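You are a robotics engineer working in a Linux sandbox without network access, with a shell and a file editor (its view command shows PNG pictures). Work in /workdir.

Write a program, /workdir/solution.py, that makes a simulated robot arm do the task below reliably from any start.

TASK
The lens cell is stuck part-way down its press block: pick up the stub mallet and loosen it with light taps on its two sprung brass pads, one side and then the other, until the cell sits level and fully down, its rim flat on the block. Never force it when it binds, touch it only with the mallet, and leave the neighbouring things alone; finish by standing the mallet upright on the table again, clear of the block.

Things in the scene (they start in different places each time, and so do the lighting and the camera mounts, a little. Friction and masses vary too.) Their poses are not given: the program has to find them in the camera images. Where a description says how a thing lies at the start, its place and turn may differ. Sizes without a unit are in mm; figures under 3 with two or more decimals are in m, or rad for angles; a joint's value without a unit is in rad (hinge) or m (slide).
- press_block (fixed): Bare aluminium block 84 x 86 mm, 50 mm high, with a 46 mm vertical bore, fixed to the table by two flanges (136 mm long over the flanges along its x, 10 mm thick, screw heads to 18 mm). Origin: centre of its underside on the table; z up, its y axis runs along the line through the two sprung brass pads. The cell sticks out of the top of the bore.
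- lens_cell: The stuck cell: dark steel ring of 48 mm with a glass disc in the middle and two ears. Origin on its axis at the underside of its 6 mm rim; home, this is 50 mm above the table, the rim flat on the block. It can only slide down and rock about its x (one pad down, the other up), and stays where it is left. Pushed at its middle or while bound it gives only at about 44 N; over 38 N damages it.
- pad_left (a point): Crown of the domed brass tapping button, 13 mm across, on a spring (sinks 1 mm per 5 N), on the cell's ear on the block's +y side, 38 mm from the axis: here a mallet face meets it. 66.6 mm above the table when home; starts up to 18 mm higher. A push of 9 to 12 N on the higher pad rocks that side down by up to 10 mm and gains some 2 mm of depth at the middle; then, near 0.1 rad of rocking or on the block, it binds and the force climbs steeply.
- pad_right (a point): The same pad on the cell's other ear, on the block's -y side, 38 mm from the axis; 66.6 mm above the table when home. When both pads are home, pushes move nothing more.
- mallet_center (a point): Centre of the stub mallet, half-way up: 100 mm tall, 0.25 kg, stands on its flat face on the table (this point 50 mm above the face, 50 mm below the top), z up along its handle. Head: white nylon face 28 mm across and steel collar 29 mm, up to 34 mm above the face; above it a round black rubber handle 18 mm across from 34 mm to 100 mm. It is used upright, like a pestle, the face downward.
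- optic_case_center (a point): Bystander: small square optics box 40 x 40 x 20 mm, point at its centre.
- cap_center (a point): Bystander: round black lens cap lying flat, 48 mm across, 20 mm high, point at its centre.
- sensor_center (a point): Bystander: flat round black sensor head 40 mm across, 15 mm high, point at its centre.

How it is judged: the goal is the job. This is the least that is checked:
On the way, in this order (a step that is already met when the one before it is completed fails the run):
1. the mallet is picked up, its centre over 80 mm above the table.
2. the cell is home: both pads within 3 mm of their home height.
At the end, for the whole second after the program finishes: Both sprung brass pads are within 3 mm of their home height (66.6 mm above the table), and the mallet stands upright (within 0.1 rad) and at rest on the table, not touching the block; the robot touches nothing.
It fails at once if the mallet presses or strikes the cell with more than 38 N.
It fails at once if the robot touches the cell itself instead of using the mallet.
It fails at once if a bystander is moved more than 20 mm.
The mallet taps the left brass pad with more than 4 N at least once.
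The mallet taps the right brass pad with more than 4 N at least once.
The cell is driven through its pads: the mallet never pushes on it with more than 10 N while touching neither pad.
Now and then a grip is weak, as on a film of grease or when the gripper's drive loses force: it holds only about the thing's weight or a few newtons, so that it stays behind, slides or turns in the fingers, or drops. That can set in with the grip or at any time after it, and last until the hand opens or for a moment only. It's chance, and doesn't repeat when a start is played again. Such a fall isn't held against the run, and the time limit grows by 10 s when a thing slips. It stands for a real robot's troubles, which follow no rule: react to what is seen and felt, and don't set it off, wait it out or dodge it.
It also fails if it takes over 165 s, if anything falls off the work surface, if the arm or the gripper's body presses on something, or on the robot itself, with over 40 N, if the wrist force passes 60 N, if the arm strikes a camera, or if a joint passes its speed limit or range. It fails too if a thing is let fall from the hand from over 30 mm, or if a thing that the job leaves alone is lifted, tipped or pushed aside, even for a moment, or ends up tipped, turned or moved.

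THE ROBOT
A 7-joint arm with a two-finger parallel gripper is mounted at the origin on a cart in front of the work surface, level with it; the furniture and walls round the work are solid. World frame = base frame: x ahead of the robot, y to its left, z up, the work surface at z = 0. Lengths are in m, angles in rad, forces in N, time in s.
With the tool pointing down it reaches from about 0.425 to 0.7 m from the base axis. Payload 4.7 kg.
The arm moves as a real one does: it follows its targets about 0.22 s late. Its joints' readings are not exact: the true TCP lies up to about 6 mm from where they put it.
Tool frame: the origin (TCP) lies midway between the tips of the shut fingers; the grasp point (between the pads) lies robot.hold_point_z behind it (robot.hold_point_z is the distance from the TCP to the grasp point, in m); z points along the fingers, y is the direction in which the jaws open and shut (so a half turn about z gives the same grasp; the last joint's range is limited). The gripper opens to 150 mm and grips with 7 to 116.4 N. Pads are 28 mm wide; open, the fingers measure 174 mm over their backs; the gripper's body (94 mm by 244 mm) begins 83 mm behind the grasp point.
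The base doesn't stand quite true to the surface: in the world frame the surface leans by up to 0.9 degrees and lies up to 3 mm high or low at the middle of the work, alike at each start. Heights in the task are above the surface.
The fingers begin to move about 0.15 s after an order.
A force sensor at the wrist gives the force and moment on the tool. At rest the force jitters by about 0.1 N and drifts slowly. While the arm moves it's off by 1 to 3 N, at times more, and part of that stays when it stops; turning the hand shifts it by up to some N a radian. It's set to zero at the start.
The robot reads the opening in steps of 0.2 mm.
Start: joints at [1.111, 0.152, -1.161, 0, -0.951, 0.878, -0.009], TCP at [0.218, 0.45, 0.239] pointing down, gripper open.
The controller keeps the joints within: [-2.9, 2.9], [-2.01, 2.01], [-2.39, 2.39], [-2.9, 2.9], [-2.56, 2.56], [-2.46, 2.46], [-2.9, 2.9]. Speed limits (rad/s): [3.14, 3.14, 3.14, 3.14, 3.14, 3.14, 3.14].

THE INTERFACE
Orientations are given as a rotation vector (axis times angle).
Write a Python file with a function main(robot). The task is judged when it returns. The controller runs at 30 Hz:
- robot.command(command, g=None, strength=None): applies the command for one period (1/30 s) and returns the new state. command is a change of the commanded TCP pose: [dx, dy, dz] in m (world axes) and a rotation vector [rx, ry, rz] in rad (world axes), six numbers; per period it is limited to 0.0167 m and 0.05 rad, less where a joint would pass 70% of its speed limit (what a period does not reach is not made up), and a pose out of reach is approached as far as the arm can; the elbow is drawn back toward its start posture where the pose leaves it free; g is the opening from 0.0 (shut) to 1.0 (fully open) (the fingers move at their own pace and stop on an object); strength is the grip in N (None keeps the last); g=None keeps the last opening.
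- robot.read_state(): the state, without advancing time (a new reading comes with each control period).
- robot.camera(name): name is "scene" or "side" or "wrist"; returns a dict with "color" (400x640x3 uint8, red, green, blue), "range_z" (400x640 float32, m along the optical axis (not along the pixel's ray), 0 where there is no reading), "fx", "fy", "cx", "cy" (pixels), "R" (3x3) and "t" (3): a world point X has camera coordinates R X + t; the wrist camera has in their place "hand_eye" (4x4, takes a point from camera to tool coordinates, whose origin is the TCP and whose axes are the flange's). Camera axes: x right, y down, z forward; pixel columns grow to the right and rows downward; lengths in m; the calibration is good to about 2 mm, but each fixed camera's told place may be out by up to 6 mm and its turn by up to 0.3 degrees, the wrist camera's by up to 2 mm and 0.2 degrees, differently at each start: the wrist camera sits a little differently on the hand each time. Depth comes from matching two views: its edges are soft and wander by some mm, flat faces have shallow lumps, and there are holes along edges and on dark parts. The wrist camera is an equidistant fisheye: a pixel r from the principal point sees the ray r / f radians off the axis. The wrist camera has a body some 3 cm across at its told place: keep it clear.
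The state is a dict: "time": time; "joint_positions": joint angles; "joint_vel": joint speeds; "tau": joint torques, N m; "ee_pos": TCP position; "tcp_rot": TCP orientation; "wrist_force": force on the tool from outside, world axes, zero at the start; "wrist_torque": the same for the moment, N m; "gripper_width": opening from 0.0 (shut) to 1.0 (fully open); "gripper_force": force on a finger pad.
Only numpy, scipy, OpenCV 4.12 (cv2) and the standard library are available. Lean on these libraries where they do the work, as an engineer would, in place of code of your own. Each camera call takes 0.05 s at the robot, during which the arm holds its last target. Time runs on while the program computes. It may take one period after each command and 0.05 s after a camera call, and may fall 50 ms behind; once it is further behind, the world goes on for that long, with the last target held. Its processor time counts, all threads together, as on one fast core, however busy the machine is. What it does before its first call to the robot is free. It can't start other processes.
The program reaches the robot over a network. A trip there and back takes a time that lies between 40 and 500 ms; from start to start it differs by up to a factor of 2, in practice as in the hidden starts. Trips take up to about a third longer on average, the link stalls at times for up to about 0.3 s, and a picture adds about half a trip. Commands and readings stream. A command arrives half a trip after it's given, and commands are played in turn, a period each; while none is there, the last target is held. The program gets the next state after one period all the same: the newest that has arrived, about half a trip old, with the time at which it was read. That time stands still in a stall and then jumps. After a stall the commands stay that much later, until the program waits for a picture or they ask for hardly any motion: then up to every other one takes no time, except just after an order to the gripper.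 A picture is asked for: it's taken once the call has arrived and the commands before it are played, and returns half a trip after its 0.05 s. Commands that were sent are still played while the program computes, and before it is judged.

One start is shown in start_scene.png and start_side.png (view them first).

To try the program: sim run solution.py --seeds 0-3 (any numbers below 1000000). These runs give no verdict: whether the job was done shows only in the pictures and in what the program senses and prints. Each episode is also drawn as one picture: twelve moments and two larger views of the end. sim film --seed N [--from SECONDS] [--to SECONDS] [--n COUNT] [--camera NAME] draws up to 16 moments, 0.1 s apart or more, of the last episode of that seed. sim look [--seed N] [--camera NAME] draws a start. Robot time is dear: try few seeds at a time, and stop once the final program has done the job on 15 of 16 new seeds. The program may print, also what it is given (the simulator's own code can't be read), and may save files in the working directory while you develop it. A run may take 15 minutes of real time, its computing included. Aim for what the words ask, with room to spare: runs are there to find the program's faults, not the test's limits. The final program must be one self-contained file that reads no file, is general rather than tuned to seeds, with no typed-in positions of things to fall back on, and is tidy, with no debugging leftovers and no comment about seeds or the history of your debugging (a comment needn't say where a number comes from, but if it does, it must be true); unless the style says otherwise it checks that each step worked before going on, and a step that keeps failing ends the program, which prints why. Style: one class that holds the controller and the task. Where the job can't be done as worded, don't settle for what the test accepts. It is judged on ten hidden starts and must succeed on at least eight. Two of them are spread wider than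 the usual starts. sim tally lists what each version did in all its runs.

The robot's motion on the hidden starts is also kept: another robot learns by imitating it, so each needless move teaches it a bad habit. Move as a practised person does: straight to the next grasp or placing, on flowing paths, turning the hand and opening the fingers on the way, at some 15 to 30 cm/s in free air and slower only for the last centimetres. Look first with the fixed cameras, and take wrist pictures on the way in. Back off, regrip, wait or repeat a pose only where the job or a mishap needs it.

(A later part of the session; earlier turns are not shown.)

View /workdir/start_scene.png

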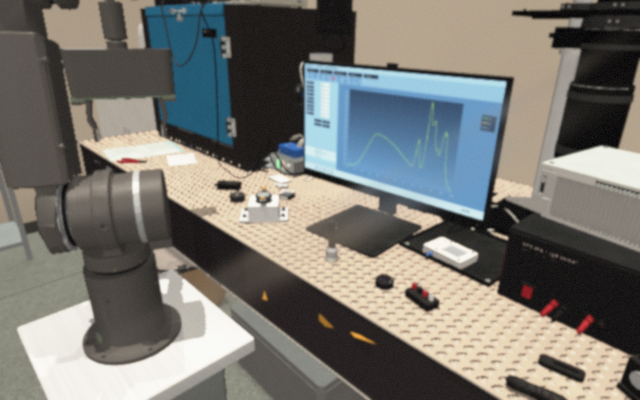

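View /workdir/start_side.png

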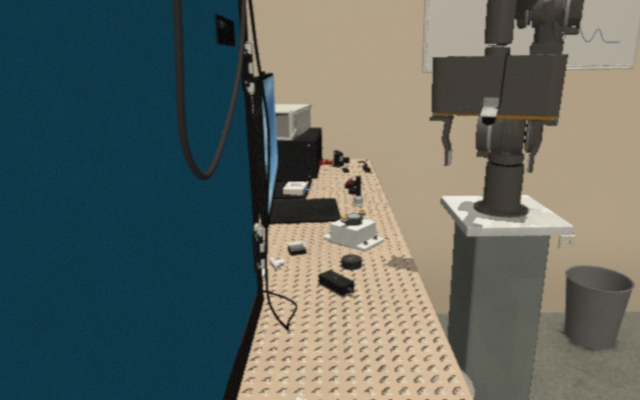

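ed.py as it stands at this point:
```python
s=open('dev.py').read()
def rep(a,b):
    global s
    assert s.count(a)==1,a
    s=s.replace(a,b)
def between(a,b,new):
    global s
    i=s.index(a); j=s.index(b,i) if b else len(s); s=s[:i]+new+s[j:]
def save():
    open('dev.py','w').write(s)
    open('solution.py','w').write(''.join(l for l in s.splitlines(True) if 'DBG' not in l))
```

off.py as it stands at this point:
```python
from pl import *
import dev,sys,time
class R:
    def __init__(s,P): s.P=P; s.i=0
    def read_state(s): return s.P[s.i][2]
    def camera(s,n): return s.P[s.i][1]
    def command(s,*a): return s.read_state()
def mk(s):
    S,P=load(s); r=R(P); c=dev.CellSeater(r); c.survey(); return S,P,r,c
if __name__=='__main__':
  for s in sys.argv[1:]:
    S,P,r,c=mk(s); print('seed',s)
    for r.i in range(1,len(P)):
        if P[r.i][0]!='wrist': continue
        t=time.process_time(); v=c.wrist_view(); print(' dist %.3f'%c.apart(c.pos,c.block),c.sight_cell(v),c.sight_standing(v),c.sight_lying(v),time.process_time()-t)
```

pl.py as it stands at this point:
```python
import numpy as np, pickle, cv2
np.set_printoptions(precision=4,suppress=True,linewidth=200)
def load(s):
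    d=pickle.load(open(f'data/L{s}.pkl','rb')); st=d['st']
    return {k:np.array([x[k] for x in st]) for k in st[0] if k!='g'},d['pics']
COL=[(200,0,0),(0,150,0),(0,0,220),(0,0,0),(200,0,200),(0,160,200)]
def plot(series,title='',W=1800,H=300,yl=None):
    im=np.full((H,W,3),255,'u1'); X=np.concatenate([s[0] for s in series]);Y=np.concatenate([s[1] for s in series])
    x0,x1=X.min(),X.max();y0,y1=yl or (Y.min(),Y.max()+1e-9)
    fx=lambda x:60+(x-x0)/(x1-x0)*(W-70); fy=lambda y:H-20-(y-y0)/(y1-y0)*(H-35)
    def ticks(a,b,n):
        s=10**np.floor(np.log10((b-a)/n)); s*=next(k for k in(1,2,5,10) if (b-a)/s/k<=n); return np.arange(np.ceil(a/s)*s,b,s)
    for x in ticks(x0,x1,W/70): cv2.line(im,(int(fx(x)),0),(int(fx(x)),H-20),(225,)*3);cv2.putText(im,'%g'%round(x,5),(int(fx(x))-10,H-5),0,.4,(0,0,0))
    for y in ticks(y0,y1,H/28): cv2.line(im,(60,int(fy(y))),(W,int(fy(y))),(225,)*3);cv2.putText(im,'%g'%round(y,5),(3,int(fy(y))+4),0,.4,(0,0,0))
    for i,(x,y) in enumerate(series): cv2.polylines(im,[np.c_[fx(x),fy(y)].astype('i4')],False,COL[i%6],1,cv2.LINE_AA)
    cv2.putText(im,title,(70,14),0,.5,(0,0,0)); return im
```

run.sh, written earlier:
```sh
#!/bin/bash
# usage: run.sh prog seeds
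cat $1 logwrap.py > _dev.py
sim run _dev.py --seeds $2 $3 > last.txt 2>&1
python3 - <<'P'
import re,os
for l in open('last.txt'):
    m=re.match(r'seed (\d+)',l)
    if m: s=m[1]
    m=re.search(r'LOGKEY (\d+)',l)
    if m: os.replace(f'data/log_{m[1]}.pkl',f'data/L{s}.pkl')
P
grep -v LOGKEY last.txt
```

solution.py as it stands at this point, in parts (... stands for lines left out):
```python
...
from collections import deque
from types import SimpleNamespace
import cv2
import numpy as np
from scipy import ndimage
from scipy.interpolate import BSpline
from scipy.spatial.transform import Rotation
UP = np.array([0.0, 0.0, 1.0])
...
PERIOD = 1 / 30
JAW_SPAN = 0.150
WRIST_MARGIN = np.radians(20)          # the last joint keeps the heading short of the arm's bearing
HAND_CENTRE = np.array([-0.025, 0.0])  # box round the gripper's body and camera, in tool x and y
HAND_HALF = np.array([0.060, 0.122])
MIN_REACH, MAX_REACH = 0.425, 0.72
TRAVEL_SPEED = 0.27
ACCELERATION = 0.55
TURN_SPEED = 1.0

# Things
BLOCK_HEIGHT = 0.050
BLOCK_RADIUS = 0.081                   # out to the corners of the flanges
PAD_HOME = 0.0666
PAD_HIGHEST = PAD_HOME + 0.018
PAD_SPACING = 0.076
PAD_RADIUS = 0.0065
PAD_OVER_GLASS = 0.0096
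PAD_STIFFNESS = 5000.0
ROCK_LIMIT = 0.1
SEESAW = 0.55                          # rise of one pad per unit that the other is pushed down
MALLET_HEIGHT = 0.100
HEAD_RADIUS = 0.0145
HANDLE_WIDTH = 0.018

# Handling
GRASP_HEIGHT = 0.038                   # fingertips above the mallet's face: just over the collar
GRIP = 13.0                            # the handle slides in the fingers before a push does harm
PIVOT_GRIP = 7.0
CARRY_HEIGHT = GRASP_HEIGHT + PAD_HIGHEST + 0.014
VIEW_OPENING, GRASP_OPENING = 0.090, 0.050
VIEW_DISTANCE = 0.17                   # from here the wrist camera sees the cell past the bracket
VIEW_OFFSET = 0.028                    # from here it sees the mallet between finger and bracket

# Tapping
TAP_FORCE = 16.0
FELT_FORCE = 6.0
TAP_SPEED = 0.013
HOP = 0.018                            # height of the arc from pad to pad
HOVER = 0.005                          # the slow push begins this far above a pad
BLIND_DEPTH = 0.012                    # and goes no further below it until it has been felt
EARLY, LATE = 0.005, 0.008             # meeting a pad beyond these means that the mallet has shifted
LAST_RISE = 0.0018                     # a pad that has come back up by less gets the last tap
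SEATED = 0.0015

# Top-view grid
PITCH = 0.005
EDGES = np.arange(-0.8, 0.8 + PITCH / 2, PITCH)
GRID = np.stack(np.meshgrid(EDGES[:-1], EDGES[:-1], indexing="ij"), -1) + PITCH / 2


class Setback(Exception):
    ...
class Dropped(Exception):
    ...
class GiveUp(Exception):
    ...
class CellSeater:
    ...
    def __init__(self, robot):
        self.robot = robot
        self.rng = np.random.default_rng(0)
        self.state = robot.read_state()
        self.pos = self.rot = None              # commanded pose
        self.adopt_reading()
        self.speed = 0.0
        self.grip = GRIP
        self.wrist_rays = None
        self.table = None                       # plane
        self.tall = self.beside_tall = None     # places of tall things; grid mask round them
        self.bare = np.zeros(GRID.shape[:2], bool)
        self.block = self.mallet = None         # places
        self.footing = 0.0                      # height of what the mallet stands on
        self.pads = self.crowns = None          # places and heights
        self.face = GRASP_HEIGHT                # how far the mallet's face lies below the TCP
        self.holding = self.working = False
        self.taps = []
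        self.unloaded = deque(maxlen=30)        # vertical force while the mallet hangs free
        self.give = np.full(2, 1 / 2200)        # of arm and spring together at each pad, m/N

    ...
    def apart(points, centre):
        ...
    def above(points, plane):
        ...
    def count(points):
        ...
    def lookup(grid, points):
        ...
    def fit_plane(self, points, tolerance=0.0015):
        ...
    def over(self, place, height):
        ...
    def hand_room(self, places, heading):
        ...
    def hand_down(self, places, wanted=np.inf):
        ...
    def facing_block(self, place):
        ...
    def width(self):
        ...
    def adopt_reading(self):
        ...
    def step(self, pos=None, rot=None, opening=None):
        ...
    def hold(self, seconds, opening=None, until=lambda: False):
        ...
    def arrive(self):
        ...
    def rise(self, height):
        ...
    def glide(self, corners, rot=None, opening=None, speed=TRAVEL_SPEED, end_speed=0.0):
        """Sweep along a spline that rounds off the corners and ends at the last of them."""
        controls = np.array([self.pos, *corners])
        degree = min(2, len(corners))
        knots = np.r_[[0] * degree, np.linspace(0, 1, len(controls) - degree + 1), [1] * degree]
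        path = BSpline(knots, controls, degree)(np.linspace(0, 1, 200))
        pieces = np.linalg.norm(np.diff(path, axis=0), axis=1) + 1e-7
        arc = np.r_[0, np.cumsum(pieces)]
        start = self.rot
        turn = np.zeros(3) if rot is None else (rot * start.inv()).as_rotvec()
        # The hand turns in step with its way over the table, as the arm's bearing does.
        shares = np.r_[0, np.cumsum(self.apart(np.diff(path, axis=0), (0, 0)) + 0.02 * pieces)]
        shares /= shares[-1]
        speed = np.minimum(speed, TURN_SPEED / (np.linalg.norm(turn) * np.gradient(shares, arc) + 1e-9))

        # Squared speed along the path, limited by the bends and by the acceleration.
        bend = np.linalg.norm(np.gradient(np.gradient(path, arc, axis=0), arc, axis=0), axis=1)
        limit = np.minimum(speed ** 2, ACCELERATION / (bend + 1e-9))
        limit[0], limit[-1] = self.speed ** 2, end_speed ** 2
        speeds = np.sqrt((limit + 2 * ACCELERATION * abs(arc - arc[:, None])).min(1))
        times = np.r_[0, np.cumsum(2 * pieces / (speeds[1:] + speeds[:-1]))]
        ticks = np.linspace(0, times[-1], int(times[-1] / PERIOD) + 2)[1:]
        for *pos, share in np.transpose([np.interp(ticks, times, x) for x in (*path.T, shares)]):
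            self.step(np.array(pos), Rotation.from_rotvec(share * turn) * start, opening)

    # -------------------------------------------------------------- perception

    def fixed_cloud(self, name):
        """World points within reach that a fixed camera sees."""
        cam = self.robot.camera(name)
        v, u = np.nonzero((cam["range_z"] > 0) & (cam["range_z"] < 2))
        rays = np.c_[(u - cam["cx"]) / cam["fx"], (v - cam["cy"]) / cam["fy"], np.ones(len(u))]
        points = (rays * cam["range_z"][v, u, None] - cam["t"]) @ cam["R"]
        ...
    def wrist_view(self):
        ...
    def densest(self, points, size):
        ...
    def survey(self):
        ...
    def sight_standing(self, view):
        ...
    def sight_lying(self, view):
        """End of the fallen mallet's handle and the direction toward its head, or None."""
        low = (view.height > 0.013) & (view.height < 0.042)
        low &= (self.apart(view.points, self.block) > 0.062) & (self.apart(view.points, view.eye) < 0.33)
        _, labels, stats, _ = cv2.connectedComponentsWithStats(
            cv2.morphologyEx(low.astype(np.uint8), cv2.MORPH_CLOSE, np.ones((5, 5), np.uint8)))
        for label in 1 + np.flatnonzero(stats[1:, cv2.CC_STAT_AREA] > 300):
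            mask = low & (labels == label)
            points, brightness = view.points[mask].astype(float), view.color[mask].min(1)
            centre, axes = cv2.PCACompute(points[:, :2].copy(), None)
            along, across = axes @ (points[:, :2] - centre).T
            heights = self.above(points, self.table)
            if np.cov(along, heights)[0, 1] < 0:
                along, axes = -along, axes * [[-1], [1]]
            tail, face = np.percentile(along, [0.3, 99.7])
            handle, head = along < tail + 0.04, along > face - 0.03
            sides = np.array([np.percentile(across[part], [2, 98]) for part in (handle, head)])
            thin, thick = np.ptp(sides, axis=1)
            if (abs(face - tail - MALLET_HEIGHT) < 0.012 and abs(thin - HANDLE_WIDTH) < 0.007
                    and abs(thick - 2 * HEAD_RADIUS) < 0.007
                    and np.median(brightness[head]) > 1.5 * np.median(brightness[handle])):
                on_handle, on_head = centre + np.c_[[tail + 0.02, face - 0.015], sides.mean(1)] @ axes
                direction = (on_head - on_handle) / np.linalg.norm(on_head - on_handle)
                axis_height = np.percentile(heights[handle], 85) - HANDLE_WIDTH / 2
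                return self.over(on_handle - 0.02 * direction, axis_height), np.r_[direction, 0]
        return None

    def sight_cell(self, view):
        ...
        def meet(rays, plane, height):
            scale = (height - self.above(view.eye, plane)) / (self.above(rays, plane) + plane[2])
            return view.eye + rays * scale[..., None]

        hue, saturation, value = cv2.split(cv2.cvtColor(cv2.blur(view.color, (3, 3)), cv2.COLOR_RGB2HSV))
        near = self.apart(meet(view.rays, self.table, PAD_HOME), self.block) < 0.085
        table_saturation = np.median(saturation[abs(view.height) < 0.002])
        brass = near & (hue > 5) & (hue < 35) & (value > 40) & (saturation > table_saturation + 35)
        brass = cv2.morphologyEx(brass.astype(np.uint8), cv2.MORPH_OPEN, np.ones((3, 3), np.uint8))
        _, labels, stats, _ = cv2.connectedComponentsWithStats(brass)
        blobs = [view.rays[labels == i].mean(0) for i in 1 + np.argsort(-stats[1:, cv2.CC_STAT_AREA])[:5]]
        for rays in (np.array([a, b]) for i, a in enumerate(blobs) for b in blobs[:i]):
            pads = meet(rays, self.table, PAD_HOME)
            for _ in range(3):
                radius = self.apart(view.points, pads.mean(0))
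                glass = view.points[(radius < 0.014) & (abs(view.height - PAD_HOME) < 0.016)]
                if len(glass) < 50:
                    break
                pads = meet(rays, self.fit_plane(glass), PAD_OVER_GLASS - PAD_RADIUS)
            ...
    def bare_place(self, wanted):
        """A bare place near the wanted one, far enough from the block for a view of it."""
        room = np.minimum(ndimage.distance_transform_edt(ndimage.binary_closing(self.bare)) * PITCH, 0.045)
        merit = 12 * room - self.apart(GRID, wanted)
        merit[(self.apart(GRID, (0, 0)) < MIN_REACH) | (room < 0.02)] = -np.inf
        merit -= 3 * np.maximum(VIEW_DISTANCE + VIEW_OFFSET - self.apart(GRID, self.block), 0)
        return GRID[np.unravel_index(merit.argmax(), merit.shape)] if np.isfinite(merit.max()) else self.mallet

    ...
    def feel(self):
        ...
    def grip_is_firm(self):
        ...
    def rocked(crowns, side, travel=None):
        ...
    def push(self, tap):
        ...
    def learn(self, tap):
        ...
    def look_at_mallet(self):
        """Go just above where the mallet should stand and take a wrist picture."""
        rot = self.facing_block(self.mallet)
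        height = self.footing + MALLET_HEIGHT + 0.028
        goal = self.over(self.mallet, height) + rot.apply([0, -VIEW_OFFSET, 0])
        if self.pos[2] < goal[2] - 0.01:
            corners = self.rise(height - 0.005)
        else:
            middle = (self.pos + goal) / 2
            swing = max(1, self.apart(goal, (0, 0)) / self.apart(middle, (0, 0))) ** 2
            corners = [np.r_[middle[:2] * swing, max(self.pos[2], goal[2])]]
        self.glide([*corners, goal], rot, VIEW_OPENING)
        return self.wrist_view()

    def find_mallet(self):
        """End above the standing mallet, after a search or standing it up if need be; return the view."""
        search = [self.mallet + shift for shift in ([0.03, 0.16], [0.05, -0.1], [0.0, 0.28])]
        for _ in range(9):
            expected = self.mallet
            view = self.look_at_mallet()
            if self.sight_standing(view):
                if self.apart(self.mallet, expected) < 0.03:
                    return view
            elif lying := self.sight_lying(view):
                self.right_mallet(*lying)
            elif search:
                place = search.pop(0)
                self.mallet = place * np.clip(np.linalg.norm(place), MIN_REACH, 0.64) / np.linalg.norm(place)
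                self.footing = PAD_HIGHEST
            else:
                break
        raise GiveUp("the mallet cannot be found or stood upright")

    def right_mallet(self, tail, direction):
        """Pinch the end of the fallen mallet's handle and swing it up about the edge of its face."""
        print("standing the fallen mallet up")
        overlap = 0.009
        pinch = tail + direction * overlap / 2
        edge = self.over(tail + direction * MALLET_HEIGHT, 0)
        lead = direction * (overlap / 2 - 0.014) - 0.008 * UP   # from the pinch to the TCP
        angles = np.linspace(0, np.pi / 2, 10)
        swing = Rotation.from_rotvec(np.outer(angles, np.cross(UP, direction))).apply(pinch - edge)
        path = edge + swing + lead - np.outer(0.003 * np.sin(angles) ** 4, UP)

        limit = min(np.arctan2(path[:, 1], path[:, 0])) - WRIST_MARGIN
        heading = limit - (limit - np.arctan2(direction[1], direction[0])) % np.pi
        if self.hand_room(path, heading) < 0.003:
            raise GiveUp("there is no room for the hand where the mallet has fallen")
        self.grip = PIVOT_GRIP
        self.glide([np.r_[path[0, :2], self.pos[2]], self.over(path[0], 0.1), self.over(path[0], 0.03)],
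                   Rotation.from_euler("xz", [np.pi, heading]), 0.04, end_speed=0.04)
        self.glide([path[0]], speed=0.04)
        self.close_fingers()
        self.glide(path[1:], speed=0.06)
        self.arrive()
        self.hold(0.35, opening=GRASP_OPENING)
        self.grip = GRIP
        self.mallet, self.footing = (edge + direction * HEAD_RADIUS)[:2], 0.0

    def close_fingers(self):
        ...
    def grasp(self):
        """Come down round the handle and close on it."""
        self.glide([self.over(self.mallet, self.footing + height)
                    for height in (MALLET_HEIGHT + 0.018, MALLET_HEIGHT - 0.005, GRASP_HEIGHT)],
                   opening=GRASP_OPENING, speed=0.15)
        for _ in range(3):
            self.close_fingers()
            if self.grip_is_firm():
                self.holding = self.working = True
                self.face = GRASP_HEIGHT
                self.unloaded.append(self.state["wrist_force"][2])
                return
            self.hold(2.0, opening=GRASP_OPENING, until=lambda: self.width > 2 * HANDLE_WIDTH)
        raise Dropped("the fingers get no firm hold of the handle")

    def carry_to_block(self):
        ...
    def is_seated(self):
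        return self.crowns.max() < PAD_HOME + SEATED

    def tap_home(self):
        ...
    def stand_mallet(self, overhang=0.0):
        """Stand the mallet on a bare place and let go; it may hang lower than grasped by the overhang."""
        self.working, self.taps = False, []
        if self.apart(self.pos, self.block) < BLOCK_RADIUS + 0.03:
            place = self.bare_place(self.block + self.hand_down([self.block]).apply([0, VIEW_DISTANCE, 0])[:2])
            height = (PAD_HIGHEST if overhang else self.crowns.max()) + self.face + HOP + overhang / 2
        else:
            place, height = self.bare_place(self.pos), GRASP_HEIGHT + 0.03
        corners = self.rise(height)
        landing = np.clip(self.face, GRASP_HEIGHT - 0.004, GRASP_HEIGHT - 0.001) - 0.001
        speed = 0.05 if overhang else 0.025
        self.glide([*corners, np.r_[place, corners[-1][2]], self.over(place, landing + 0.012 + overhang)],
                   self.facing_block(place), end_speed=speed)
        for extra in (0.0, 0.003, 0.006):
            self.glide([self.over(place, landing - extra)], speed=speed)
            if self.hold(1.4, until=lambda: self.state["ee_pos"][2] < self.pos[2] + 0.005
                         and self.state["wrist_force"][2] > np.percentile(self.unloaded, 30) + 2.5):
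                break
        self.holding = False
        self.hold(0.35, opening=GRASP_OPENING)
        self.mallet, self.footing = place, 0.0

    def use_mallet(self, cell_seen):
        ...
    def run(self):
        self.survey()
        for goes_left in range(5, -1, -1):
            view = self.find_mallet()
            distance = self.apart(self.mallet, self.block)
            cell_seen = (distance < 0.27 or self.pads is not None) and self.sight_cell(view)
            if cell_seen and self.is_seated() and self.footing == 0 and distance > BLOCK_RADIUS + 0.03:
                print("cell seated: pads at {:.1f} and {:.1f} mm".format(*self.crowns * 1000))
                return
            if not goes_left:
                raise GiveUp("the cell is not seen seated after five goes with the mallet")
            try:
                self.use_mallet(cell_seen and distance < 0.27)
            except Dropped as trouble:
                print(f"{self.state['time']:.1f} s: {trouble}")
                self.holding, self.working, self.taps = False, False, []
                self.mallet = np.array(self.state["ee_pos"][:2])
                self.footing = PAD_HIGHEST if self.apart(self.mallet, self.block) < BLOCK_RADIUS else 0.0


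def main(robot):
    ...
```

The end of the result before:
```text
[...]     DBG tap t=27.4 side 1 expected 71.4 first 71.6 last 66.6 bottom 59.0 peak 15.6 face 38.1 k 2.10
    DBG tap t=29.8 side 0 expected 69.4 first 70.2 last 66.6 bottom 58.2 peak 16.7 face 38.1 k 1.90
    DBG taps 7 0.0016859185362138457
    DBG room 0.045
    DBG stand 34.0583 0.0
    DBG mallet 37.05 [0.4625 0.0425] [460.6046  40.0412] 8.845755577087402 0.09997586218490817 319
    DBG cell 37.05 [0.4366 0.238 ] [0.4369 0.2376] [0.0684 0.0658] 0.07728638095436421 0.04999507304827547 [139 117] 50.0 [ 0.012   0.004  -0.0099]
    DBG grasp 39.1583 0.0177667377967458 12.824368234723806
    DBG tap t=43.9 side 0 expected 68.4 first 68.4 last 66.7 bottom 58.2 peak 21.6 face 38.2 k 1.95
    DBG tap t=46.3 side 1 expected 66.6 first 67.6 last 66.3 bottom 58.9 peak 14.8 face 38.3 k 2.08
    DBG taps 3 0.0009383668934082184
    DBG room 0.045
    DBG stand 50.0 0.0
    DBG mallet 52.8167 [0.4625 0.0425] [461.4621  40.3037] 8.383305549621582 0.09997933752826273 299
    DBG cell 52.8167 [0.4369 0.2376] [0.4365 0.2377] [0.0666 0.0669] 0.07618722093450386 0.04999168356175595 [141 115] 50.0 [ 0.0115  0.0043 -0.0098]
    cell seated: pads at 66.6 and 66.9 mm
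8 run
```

```bash
cd /workdir; python3 - <<'E'
from ed import *
rep("(radius < 0.014) & (abs(view.height - PAD_HOME) < 0.016)","(radius < 0.019) & (abs(view.height - PAD_HOME) < 0.014)")
rep("self.fit_plane(glass), PAD_OVER_GLASS","self.fit_plane(glass, 0.0025), PAD_OVER_GLASS")
rep("return self.crowns.max() < PAD_HOME + SEATED","return self.crowns.mean() < PAD_HOME + SEATED_MEAN and self.crowns.max() < PAD_HOME + SEATED_MAX")
rep("SEATED = 0.0015\n","SEATED_MEAN, SEATED_MAX = 0.0008, 0.0022\n")
rep("LAST_RISE = 0.0018","LAST_RISE = 0.0015")
rep('''            place = self.bare_place(self.block + self.hand_down([self.block]).apply([0, VIEW_DISTANCE, 0])[:2])
''','''            beside = self.block + self.hand_down([self.block]).apply([0, VIEW_DISTANCE, 0])[:2]
            place = self.mallet if self.stood_well else self.bare_place(beside)
''')
rep('''        merit = 12 * room''','''        if self.footing == 0:
            room[self.apart(GRID, self.mallet) < PITCH] = 0.045
        merit = 12 * room''')
rep("        self.pads = self.crowns = None ","        self.stood_well = False                 # it stood on the table, clear of the block but near it\n        self.pads = self.crowns = None ")
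rep('''            if cell_seen and self.is_seated() and self.footing == 0 and distance > BLOCK_RADIUS + 0.03:
''','''            clear = self.footing == 0 and distance > BLOCK_RADIUS + 0.03
            self.stood_well = clear and near and cell_seen
            if clear and cell_seen and self.is_seated():
''')
rep("            cell_seen = (distance < 0.27 or","            near = distance < 0.27\n            cell_seen = (near or")
rep("cell_seen and distance < 0.27)","near and cell_seen)")
save()
E
python3 off.py 3 4 5 6 7 8 9 10 11 12 13 14 15 | grep "DBG cell\|seed" | awk '{ $4="";$5=""; print}' | cut -c1-90
cat > inj.sh <<'E'
#!/bin/bash
# usage: inj.sh seed seconds_after_close ticks opening_mm
cat dev.py > _inj.py
cat >> _inj.py <<P

class _Inj:
    def __init__(s,r): s.r=r; s.n=None; s.g=1; s.read_state=r.read_state; s.camera=r.camera
    def command(s,c,g=None,strength=None):
        if g is not None: s.g=g
        if s.n is None and g==0: s.n=0
        if s.n is not None:
            s.n+=1; k=s.n-round($2*30)
            if 0<=k<$3: g=$4/150
            if k==$3: g=s.g
            if k==0: print('INJECT',s.r.read_state()['time'])
        return s.r.command(c,g,strength)
_main0=main
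def main(robot): _main0(_Inj(robot))
P
./run.sh _inj.py $1 | grep -v "printed\|DBG drift" | cut -c1-150
E
chmod +x inj.sh
```

```text
seed 3   
DBG cell 11.9833   [0.5035 0.2393] [0.076 0.0798] 0.07688318160143003 0.050220613511778756
DBG cell 42.5083   [0.5042 0.2389] [0.0667 0.0661] 0.07752364133469077 0.05032093012867809
seed 4   
DBG cell 9.7083   [0.5933 0.2321] [0.0767 0.0761] 0.07751153955673877 0.049851078309187745
DBG cell 41.4333   [0.5944 0.2323] [0.0663 0.0666] 0.07683396795117543 0.05005202117886715
seed 5   
DBG cell 5.6667   ] [0.5311 0.2383] [0.0788 0.0779] 0.07512600695457643 0.0502689861555598
DBG cell 11.9333   [0.5277 0.2371] [0.0787 0.0775] 0.07699475103190438 0.05025313116137447
DBG cell 58.125   [0.5284 0.2369] [0.0666 0.0663] 0.07713829015435375 0.05038624969368792 
seed 6   
DBG cell 4.9583   [0.4475 0.2863] [0.0805 0.0753] 0.08023499332640652 0.050191581607992856
DBG cell 10.2917   [0.4475 0.2854] [0.0795 0.0769] 0.07688801052321188 0.04982044478249985
DBG cell 38.3417   [0.4477 0.2845] [0.0662 0.0661] 0.07674670691200704 0.04977951216869077
seed 7   
DBG cell 5.1   [0.4747 0.2564] [0.0794 0.0786] 0.07723209698310679 0.04999994608147838 [15
DBG cell 10.025   [0.4748 0.2569] [0.079 0.079] 0.07677406951973235 0.050007566060032635 [
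DBG cell 51.5333   [0.4753 0.2565] [0.0667 0.066 ] 0.07707650125967523 0.04996939752578387
seed 8   
DBG cell 5.5   [0.4825 0.2019] [0.0799 0.075 ] 0.0777359448487323 0.050024795789128135 [ 9
DBG cell 35.8   [0.4834 0.2005] [0.0667 0.066 ] 0.0767296819830815 0.04993299687328206 [77
seed 9   
DBG cell 5.0917   ] [0.5138 0.2531] [0.0765 0.0786] 0.07659301885176836 0.0500054945058488
DBG cell 38.0917   [0.5143 0.2536] [0.0667 0.0665] 0.0771868994962583 0.05007502763974275 
seed 10   
DBG cell 11.575   ] [0.4874 0.1732] [0.0764 0.0788] 0.07676370918267668 0.0501253578539374
DBG cell 39.9667   [0.4882 0.173 ] [0.0666 0.0666] 0.07693123778451433 0.05003564892201814
seed 11   
DBG cell 4.825   [0.5077 0.2221] [0.0791 0.0754] 0.0772311104691582 0.050274351006696055 [
DBG cell 37.4833   [0.5069 0.2218] [0.0672 0.0663] 0.07697454430764437 0.05009409033574682
seed 12   
DBG cell 5.6083   [0.476 0.2452] [0.0776 0.0756] 0.07936862290797692 0.04953040807702053 [
DBG cell 11.7583   [0.4757 0.2433] [0.0765 0.0758] 0.07715684587672726 0.04995450618197326
DBG cell 33.3167   [0.4758 0.2431] [0.0669 0.0658] 0.07703050496241393 0.04976357463908669
seed 13   
DBG cell 4.4833   [0.4963 0.2654] [0.0767 0.0787] 0.0764286275052457 0.04997818296951119 [
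DBG cell 36.0417   [0.497 0.2654] [0.0663 0.0672] 0.07649728250314325 0.04991122634378109 
seed 14   
DBG cell 5.75   [0.4784 0.2107] [0.0752 0.0792] 0.07243783867818415 0.050108236142422644 [
DBG cell 11.5   [0.4747 0.2137] [0.0765 0.0778] 0.07695888360762003 0.0503599179035349 [11
DBG cell 39.9583   [0.4746 0.2133] [0.0666 0.0664] 0.07734188968518815 0.05036072000131239
seed 15   
DBG cell 11.2833   ] [0.4367 0.2383] [0.0766 0.0779] 0.07725639462431182 0.049959985786146
DBG cell 37.05   [0.4369 0.2378] [0.0675 0.066 ] 0.07677970028895689 0.04998852319585748 [
DBG cell 52.8167   [0.4366 0.2379] [0.0666 0.0663] 0.07658793726312231 0.04998541336368996
```

```bash
cd /workdir; sed -i 's/PAD_OVER_GLASS = 0.0096/PAD_OVER_GLASS = 0.0098/' dev.py; ./inj.sh 10 2.6 14 19 | grep -v "DBG tap "; ./inj.sh 14 12.0 6 18.5
```

```text
seed 10: ran (69.8 s, 0.09 s of it while the program computed)
  peaks (forces smoothed over 0.04 s; joint_speed as a share of its limit): {'wrist_N': 14.82, 'joint_speed': 0.37}
    DBG mallet 5.8917 [ 0.4997 -0.1927] [ 495.7514 -200.642 ] 8.609245300292969 0.10028478061546345 268
    DBG grasp 8.15 0.017552680714857296 12.966374158859253
    INJECT 9.7833
    10.5 s: the grip has given way
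    DBG room 0.045
    11.1 s: the mallet has left the fingers
    DBG lying [[0.4504 0.0987]] 0.035865614521121594 0.028555315632341274 0.028788705732691534 0.028756983611900582 0.02892064315330403
    DBG bright 90.0 102.0
    DBG lying [[ 0.386  -0.2558]] 0.03592110615810437 0.032682613434558694 0.033125338497959234 0.015546814493517797 0.015575366305685468
    DBG bright 24.0 24.0
    DBG lying [[0.4573 0.4272]] 0.050262339101354726 0.042547433904714146 0.042316180614817955 0.020526686419804447 0.02059648098600329
    DBG bright 44.0 44.0
    DBG lying [[0.4826 0.1018]] 0.10304268049918497 0.029990449037925103 0.027819594316994677 0.028001795473205176 0.028679364794351167
    DBG bright 154.0 22.0
    DBG lying [[0.4827 0.1002]] 0.10209289479415137 0.024473812399229838 0.02668122366631543 0.027694341330480543 0.02854188866863359
    DBG bright 111.0 13.0
    standing the fallen mallet up
    DBG mallet 32.2333 [0.4237 0.0988] [419.8278  95.858 ] 8.99852466583252 0.09992063221402539 280
    DBG grasp 34.325 0.017552680714857296 12.962081007171662
    DBG cell 37.0083 [0.4833 0.173 ] [0.4875 0.1719] [0.0767 0.0786] 0.07661915300789984 0.050108993512907825 [153 121] 71.0 [ 0.0079  0.0045 -0.0112]
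    DBG taps 9 0.0010555607474368178
    DBG room 0.045
    DBG stand 65.15 0.0
    DBG mallet 68.1333 [ 0.4675 -0.0275] [465.619  -28.8336] 8.827218055725098 0.10005571308822368 304
    DBG cell 68.1333 [0.4875 0.1719] [0.4879 0.1732] [0.067  0.0664] 0.07678857160413471 0.049996058884400785 [150 115] 72.0 [ 0.0078  0.0051 -0.0115]
    cell seated: pads at 67.0 and 66.4 mm
seed 10 drawn, picture: /workdir/pics/film_29_10.png
1 run
seed 14: ran (51.83 s, 0.13 s of it while the program computed)
  peaks (forces smoothed over 0.04 s; joint_speed as a share of its limit): {'wrist_N': 13.64, 'joint_speed': 0.34}
    DBG mallet 5.75 [ 0.4395 -0.1661] [ 443.2119 -171.6431] 8.559181213378906 0.1009510749331464 311
    DBG grasp 8.0083 0.017552680714857296 12.968039363622665
    DBG cell 11.5 [0.4634 0.2122] [0.4746 0.2136] [0.0766 0.0781] 0.07690061566444827 0.05041224043281647 [110  99] 69.0 [ 0.0082  0.0053 -0.0124]
    DBG tap t=16.3 side 1 expected 78.1 first 78.1 last 71.7 bottom 65.0 peak 16.0 face 38.0 k 2.20
    DBG tap t=19.3 side 0 expected 80.2 first 79.4 last 69.2 bottom 62.5 peak 15.9 face 38.0 k 2.20
    INJECT 19.9417
    20.8 s: the grip has given way
    DBG room 0.045
    DBG stand 25.0 0.0
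    DBG mallet 27.8667 [0.4625 0.0125] [461.8214  12.5366] 8.76733684539795 0.10095350422520745 362
    DBG cell 27.8667 [0.4746 0.2136] [0.4736 0.2141] [0.0742 0.0683] 0.07714165165343435 0.05037937290745701 [112 104] 68.0 [ 0.0075  0.0052 -0.012 ]
    DBG grasp 30.1333 0.017552680714857296 12.967836856842041
    DBG tap t=35.3 side 0 expected 74.2 first 74.2 last 66.6 bottom 59.6 peak 14.9 face 38.9 k 2.27
    DBG tap t=38.0 side 1 expected 72.5 first 72.7 last 66.4 bottom 59.6 peak 15.0 face 38.8 k 2.30
    DBG tap t=40.6 side 0 expected 70.2 first 70.1 last 66.4 bottom 59.3 peak 15.5 face 38.7 k 2.19
    DBG tap t=43.2 side 1 expected 68.8 first 68.8 last 66.6 bottom 59.5 peak 14.8 face 38.5 k 2.25
    DBG taps 5 0.0014968842150093892
    DBG stand 47.2583 0.0
    DBG mallet 50.1 [0.4618 0.0125] [463.4618   9.9687] 9.028617858886719 0.10096703706967163 358
    DBG cell 50.1 [0.4736 0.2141] [0.4746 0.2132] [0.067  0.0669] 0.0773317136979365 0.05041972501842093 [113 101] 68.0 [ 0.0071  0.0053 -0.0119]
    cell seated: pads at 67.0 and 66.9 mm
seed 14 drawn, picture: /workdir/pics/film_30_14.png
1 run
```

```bash
cd /workdir; sim film --seed 10 --from 10 --to 33 --n 16 --camera scene; cat > a9.py <<'E'
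from pl import *
import sys
S,P=load(sys.argv[1]); w=[c['color'][...,::-1] for nm,c,st,k in P if nm=='wrist'][:9]
while len(w)%3: w.append(w[0]*0)
cv2.imwrite('a.png',np.vstack([np.hstack(w[i:i+3]) for i in range(0,len(w),3)]))
E
python3 a9.py 10; cp $(ls -t pics/part* | head -1) b.png
```

View /workdir/a.png

View /workdir/b.png

```text
picture: /workdir/pics/part_3_10.png
```

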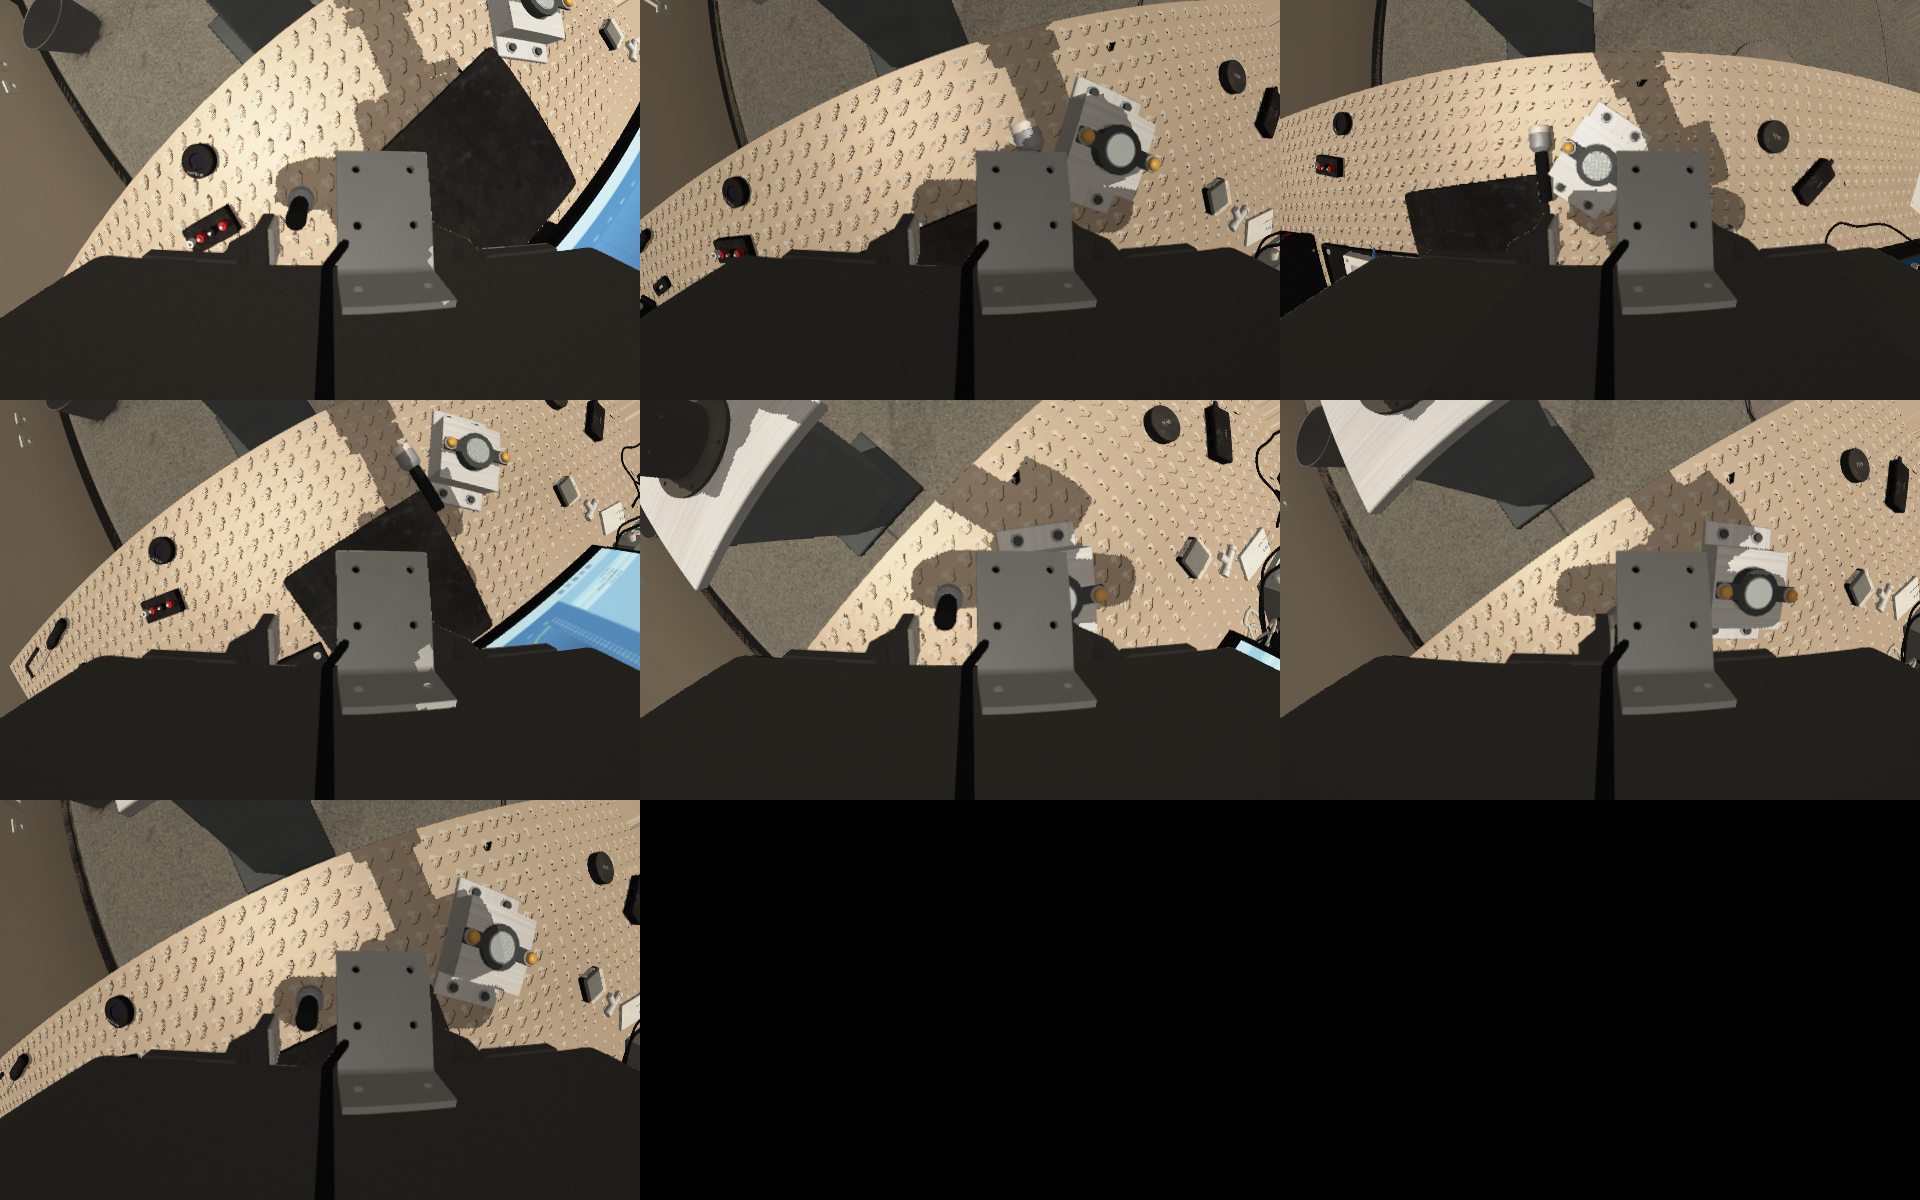

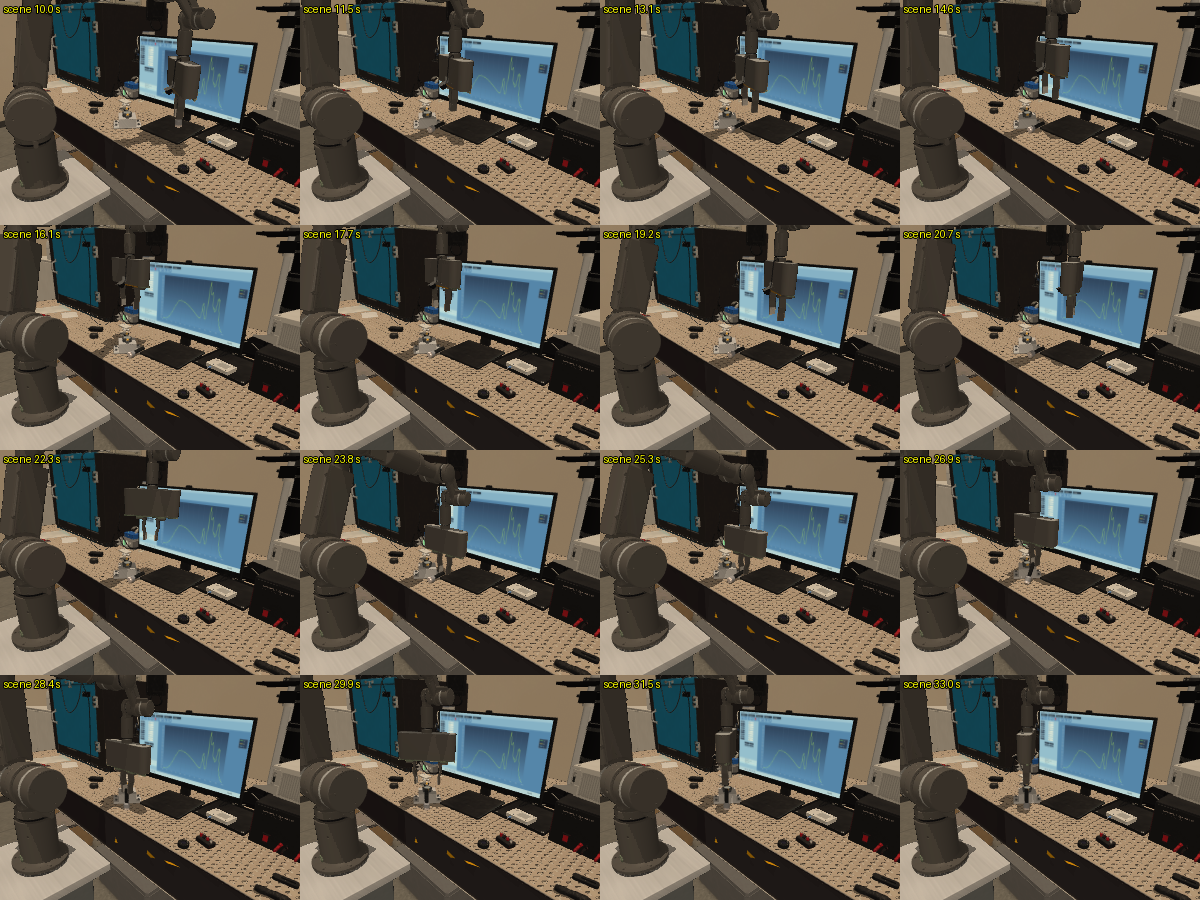

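```bash
cd /workdir; python3 - <<'E'
from ed import *
rep("if np.cov(along, heights)[0, 1] < 0:","if np.cov(along, brightness)[0, 1] < 0:")
rep('''            handle, head = along < tail + 0.04, along > face - 0.03
''','''            handle, head = (part & (heights > np.percentile(heights[part], 85) - 0.007)
                            for part in (along < tail + 0.04, along > face - 0.03))
''')
rep("abs(thick - 2 * HEAD_RADIUS) < 0.007","thin < thick < 2 * HEAD_RADIUS + 0.005")
rep('''        # The hand turns in step''','''        forward = start.apply([1, 0, 0])
        wound = (np.arctan2(self.pos[1], self.pos[0]) - np.arctan2(forward[1], forward[0])) % (2 * np.pi)
        if turn[2] > max(wound, np.pi / 2):  # the short way round leads into the last joint's stop
            turn *= 1 - 2 * np.pi / np.linalg.norm(turn)
        # The hand turns in step''')
rep('''    # -------------------------------------------------------------- perception
''','''    def make_room_to_turn(self, goal, rot, height):
        """Do a wide turn of the hand beforehand, in the open, if on the way it would sweep a tall thing."""
        room = min(self.apart(self.tall, place).min(initial=1.0) for place in (self.pos, goal))
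        if (rot * self.rot.inv()).magnitude() > np.pi / 2 and room < HAND_HALF[1] + 0.02:
            spot = self.over(self.pos * MIN_REACH / self.apart(self.pos, (0, 0)), height)
            self.glide([*self.rise(height), spot])
            self.glide([spot + 0.01 * UP], rot)

    # -------------------------------------------------------------- perception
''')
rep('''        if self.pos[2] < goal[2] - 0.01:
''','''        if self.pos[2] < goal[2] - 0.01:
            self.make_room_to_turn(goal, rot, height)
''')
rep("self.right_mallet(*lying)","self.right_mallet(view, *lying)")
rep("def right_mallet(self, tail","def right_mallet(self, view, tail")
between("        if self.hand_room(path, heading)","        self.glide([path[0]], speed",'''        rot = Rotation.from_euler("xz", [np.pi, heading])
        along, across = abs(rot.inv().apply(view.points[view.points[..., 2] > path[0, 2] + 0.002] - path[0]).T[:2])
        under_fingers = (along < 0.014) & (across > 0.017) & (across < 0.028)
        if self.hand_room(path, heading) < 0.003 or under_fingers.sum() > 30:
            raise GiveUp("there is no room for the hand where the mallet has fallen")
        self.grip = PIVOT_GRIP
        self.make_room_to_turn(path[0], rot, CARRY_HEIGHT)
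        self.glide([np.r_[path[0, :2], self.pos[2]], self.over(path[0], 0.1), self.over(path[0], 0.035)],
                   rot, NARROW_OPENING, end_speed=0.04)
''')
rep("VIEW_OPENING, GRASP_OPENING = 0.090, 0.050","VIEW_OPENING, GRASP_OPENING, NARROW_OPENING = 0.090, 0.050, 0.034")
rep('''                   opening=GRASP_OPENING, speed=0.15)
''','''                   opening=opening, speed=0.15)
''')
rep('''close on it."""
''','''close on it."""
        opening = GRASP_OPENING if self.apart(self.mallet, self.block) > CLEAR_OF_BLOCK else NARROW_OPENING
''')
rep("self.hold(2.0, opening=GRASP_OPENING, until=lambda: self.width > 2 * HANDLE_WIDTH)","self.hold(2.0, opening=opening, until=lambda: self.width > 1.5 * HANDLE_WIDTH)")
import ed
ed.s=ed.s.replace("BLOCK_RADIUS + 0.03","CLEAR_OF_BLOCK")
rep("BLOCK_RADIUS = 0.081                   # out to the corners of the flanges","CLEAR_OF_BLOCK = 0.11                  # from its axis; the corners of the flanges lie at 0.081")
rep('''                self.mallet = np.array(self.state["ee_pos"][:2])
                self.footing = PAD_HIGHEST if self.apart(self.mallet, self.block) < BLOCK_RADIUS else 0.0
''','''                if self.apart(self.state["ee_pos"], self.mallet) > 0.05:
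                    self.search_at(self.state["ee_pos"][:2] + [0.03, 0.13])
''')
between("                place = search.pop(0)","            else:\n                break","                self.search_at(search.pop(0))\n")
rep("([0.03, 0.16], [0.05, -0.1], [0.0, 0.28])","([0.02, 0.14], [0.06, -0.14], [0.0, -0.3])")
rep('''    def find_mallet(self):''','''    def search_at(self, place):
        """Take the next look from about this place, high enough for a mallet standing on the cell."""
        radius = np.linalg.norm(place)
        self.mallet, self.footing = place * np.clip(radius, MIN_REACH, 0.6) / radius, PAD_HIGHEST

    def find_mallet(self):''')
save()
E
cat > off2.py <<'E'
from off import *
S,P,r,c=mk(sys.argv[1])
for r.i in range(2,int(sys.argv[2])):
    v=c.wrist_view(); print('=>',c.sight_lying(v))
E
python3 off2.py 10 5; ./inj.sh 9 0.9 60 18.3 | grep -v "DBG tap ";  ./inj.sh 13 10.0 130 18.2 | grep -v "DBG tap "
```

```text
DBG drift [ 279.4736 -420.6203 -115.2159] -2.7484222042154616
DBG lying [[0.4504 0.0987]] 0.03586561452112159 0.02455884319758042 0.0251074347283565 0.02900376926870849 0.028997570827254366
DBG bright 109.0 104.0
DBG lying [[ 0.3864 -0.2562]] 0.03695683371829163 0.032755326112331534 0.03351782250439023 0.015815951328898133 0.015828784551241173
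DBG bright 24.0 24.0
=> None
DBG drift [ 21.991  161.8557  86.4105] -2.752998800070393
DBG lying [[0.4573 0.4272]] 0.05010636169026027 0.04200694729794738 0.042902375363580006 0.020493339867116607 0.02033369195958292
DBG bright 43.0 43.0
DBG lying [[0.4826 0.1018]] 0.10304060538000481 0.016045580591792515 0.02292288141990971 0.028204426219596172 0.028829314117564047
DBG bright 160.5 21.0
=> (array([0.5385, 0.1026, 0.0129]), array([-0.9993, -0.0381,  0.    ]))
DBG drift [  34.3296 -260.9777    0.191 ] -2.7534881863945477
DBG lying [[0.4825 0.1002]] 0.10209588707024886 0.014989103768763917 0.021219662962655886 0.028105401814038783 0.02867646308134539
DBG bright 118.0 13.0
=> (array([0.5381, 0.1038, 0.0124]), array([-0.9988, -0.0494,  0.    ]))
seed 9: ran (54.45 s, 0.15 s of it while the program computed)
  peaks (forces smoothed over 0.04 s; joint_speed as a share of its limit): {'wrist_N': 31.82, 'joint_speed': 0.49}
    DBG mallet 5.0917 [0.4546 0.0643] [458.4783  59.9304] 8.235769271850586 0.1001247674483491 300
    DBG cell 5.0917 [0.5046 0.243 ] [0.5137 0.253 ] [0.0767 0.0788] 0.0765813939795693 0.04999670260386695 [100 103] 59.0 [ 0.0078  0.0075 -0.0099]
    INJECT 7.3
    DBG grasp 7.4167 0.017552680714857296 12.953119575977325
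    8.0 s: the grip has given way
    DBG room 0.045
    DBG stand 14.2083 0.006
    DBG mallet 17.575 [0.4575 0.0575] [459.0929  60.306 ] 8.889800071716309 0.10021847189047889 356
    DBG cell 17.575 [0.5137 0.253 ] [0.513  0.2532] [0.0768 0.0786] 0.07701561942483492 0.05010109241019646 [110 111] 59.0 [ 0.0065  0.0074 -0.0092]
    DBG grasp 19.8167 0.017552680714857296 12.989147454500198
    DBG taps 9 0.0013782128192321164
    DBG stand 49.6167 0.0
    DBG mallet 52.7917 [0.4591 0.0603] [460.1442  58.8073] 8.853750228881836 0.10018814952594908 364
    DBG cell 52.7917 [0.513  0.2532] [0.5147 0.2526] [0.0666 0.0666] 0.07670661488148665 0.049985043897327996 [ 98 106] 60.0 [ 0.009   0.0076 -0.0103]
    cell seated: pads at 66.6 and 66.6 mm
seed 9 drawn, picture: /workdir/pics/film_31_9.png
1 run
seed 13: ran (33.75 s, 0.12 s of it while the program computed)
  peaks (forces smoothed over 0.04 s; joint_speed as a share of its limit): {'wrist_N': 11.63, 'joint_speed': 0.48}
    DBG mallet 4.4833 [0.4547 0.1061] [456.0822 105.1253] 8.867049217224121 0.09997088306387446 274
    DBG cell 4.4833 [0.4894 0.2461] [0.4962 0.2653] [0.0768 0.0791] 0.0762355392210087 0.0499790609399597 [130 116] 52.0 [ 0.0083  0.0084 -0.0097]
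    DBG grasp 6.7167 0.017552680714857296 12.993327230215073
    INJECT 15.7583
    16.5 s: the grip has given way
    20.9 s: the mallet has left the fingers
    DBG lying [[0.4468 0.3909]] 0.050204150675731446 0.04102251862598984 0.04212654432710768 0.02079699111588427 0.020771966029848564
    DBG bright 66.0 65.0
    DBG lying [[0.5249 0.5149]] 0.08479964355814629 0.03312974251992458 0.03472429412962967 0.02476091126554835 0.02475534637515577
    DBG bright 43.0 49.0
    DBG lying [[0.4485 0.3941]] 0.045665078724095 0.041037997546947966 0.04218861724408387 0.020698306428911118 0.020647543091069424
    DBG bright 72.0 71.0
    DBG lying [[0.6202 0.3941]] 0.05713529552754977 0.041006877184474586 0.03948587301545628 0.020982368489590234 0.020996455091546195
    DBG bright 134.0 133.0
    DBG lying [[ 0.4722 -0.2291]] 0.035050769616976486 0.03206591411194556 0.03245416924580785 0.015885714671484957 0.015893595460545997
    DBG bright 48.0 48.0
    DBG lying [[ 0.4555 -0.2935]] 0.06306241434544267 0.014738065494983368 0.014712650748707205 0.029908601288911943 0.028672336844521567
    DBG bright 54.0 43.0
    DBG lying [[ 0.4714 -0.2337]] 0.039250895921998874 0.03208538691747082 0.032920102768826356 0.01589415321837713 0.01585331561454945
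    DBG bright 57.0 56.0
    giving up: the mallet cannot be found or stood upright
seed 13 drawn, picture: /workdir/pics/film_32_13.png
1 run
```

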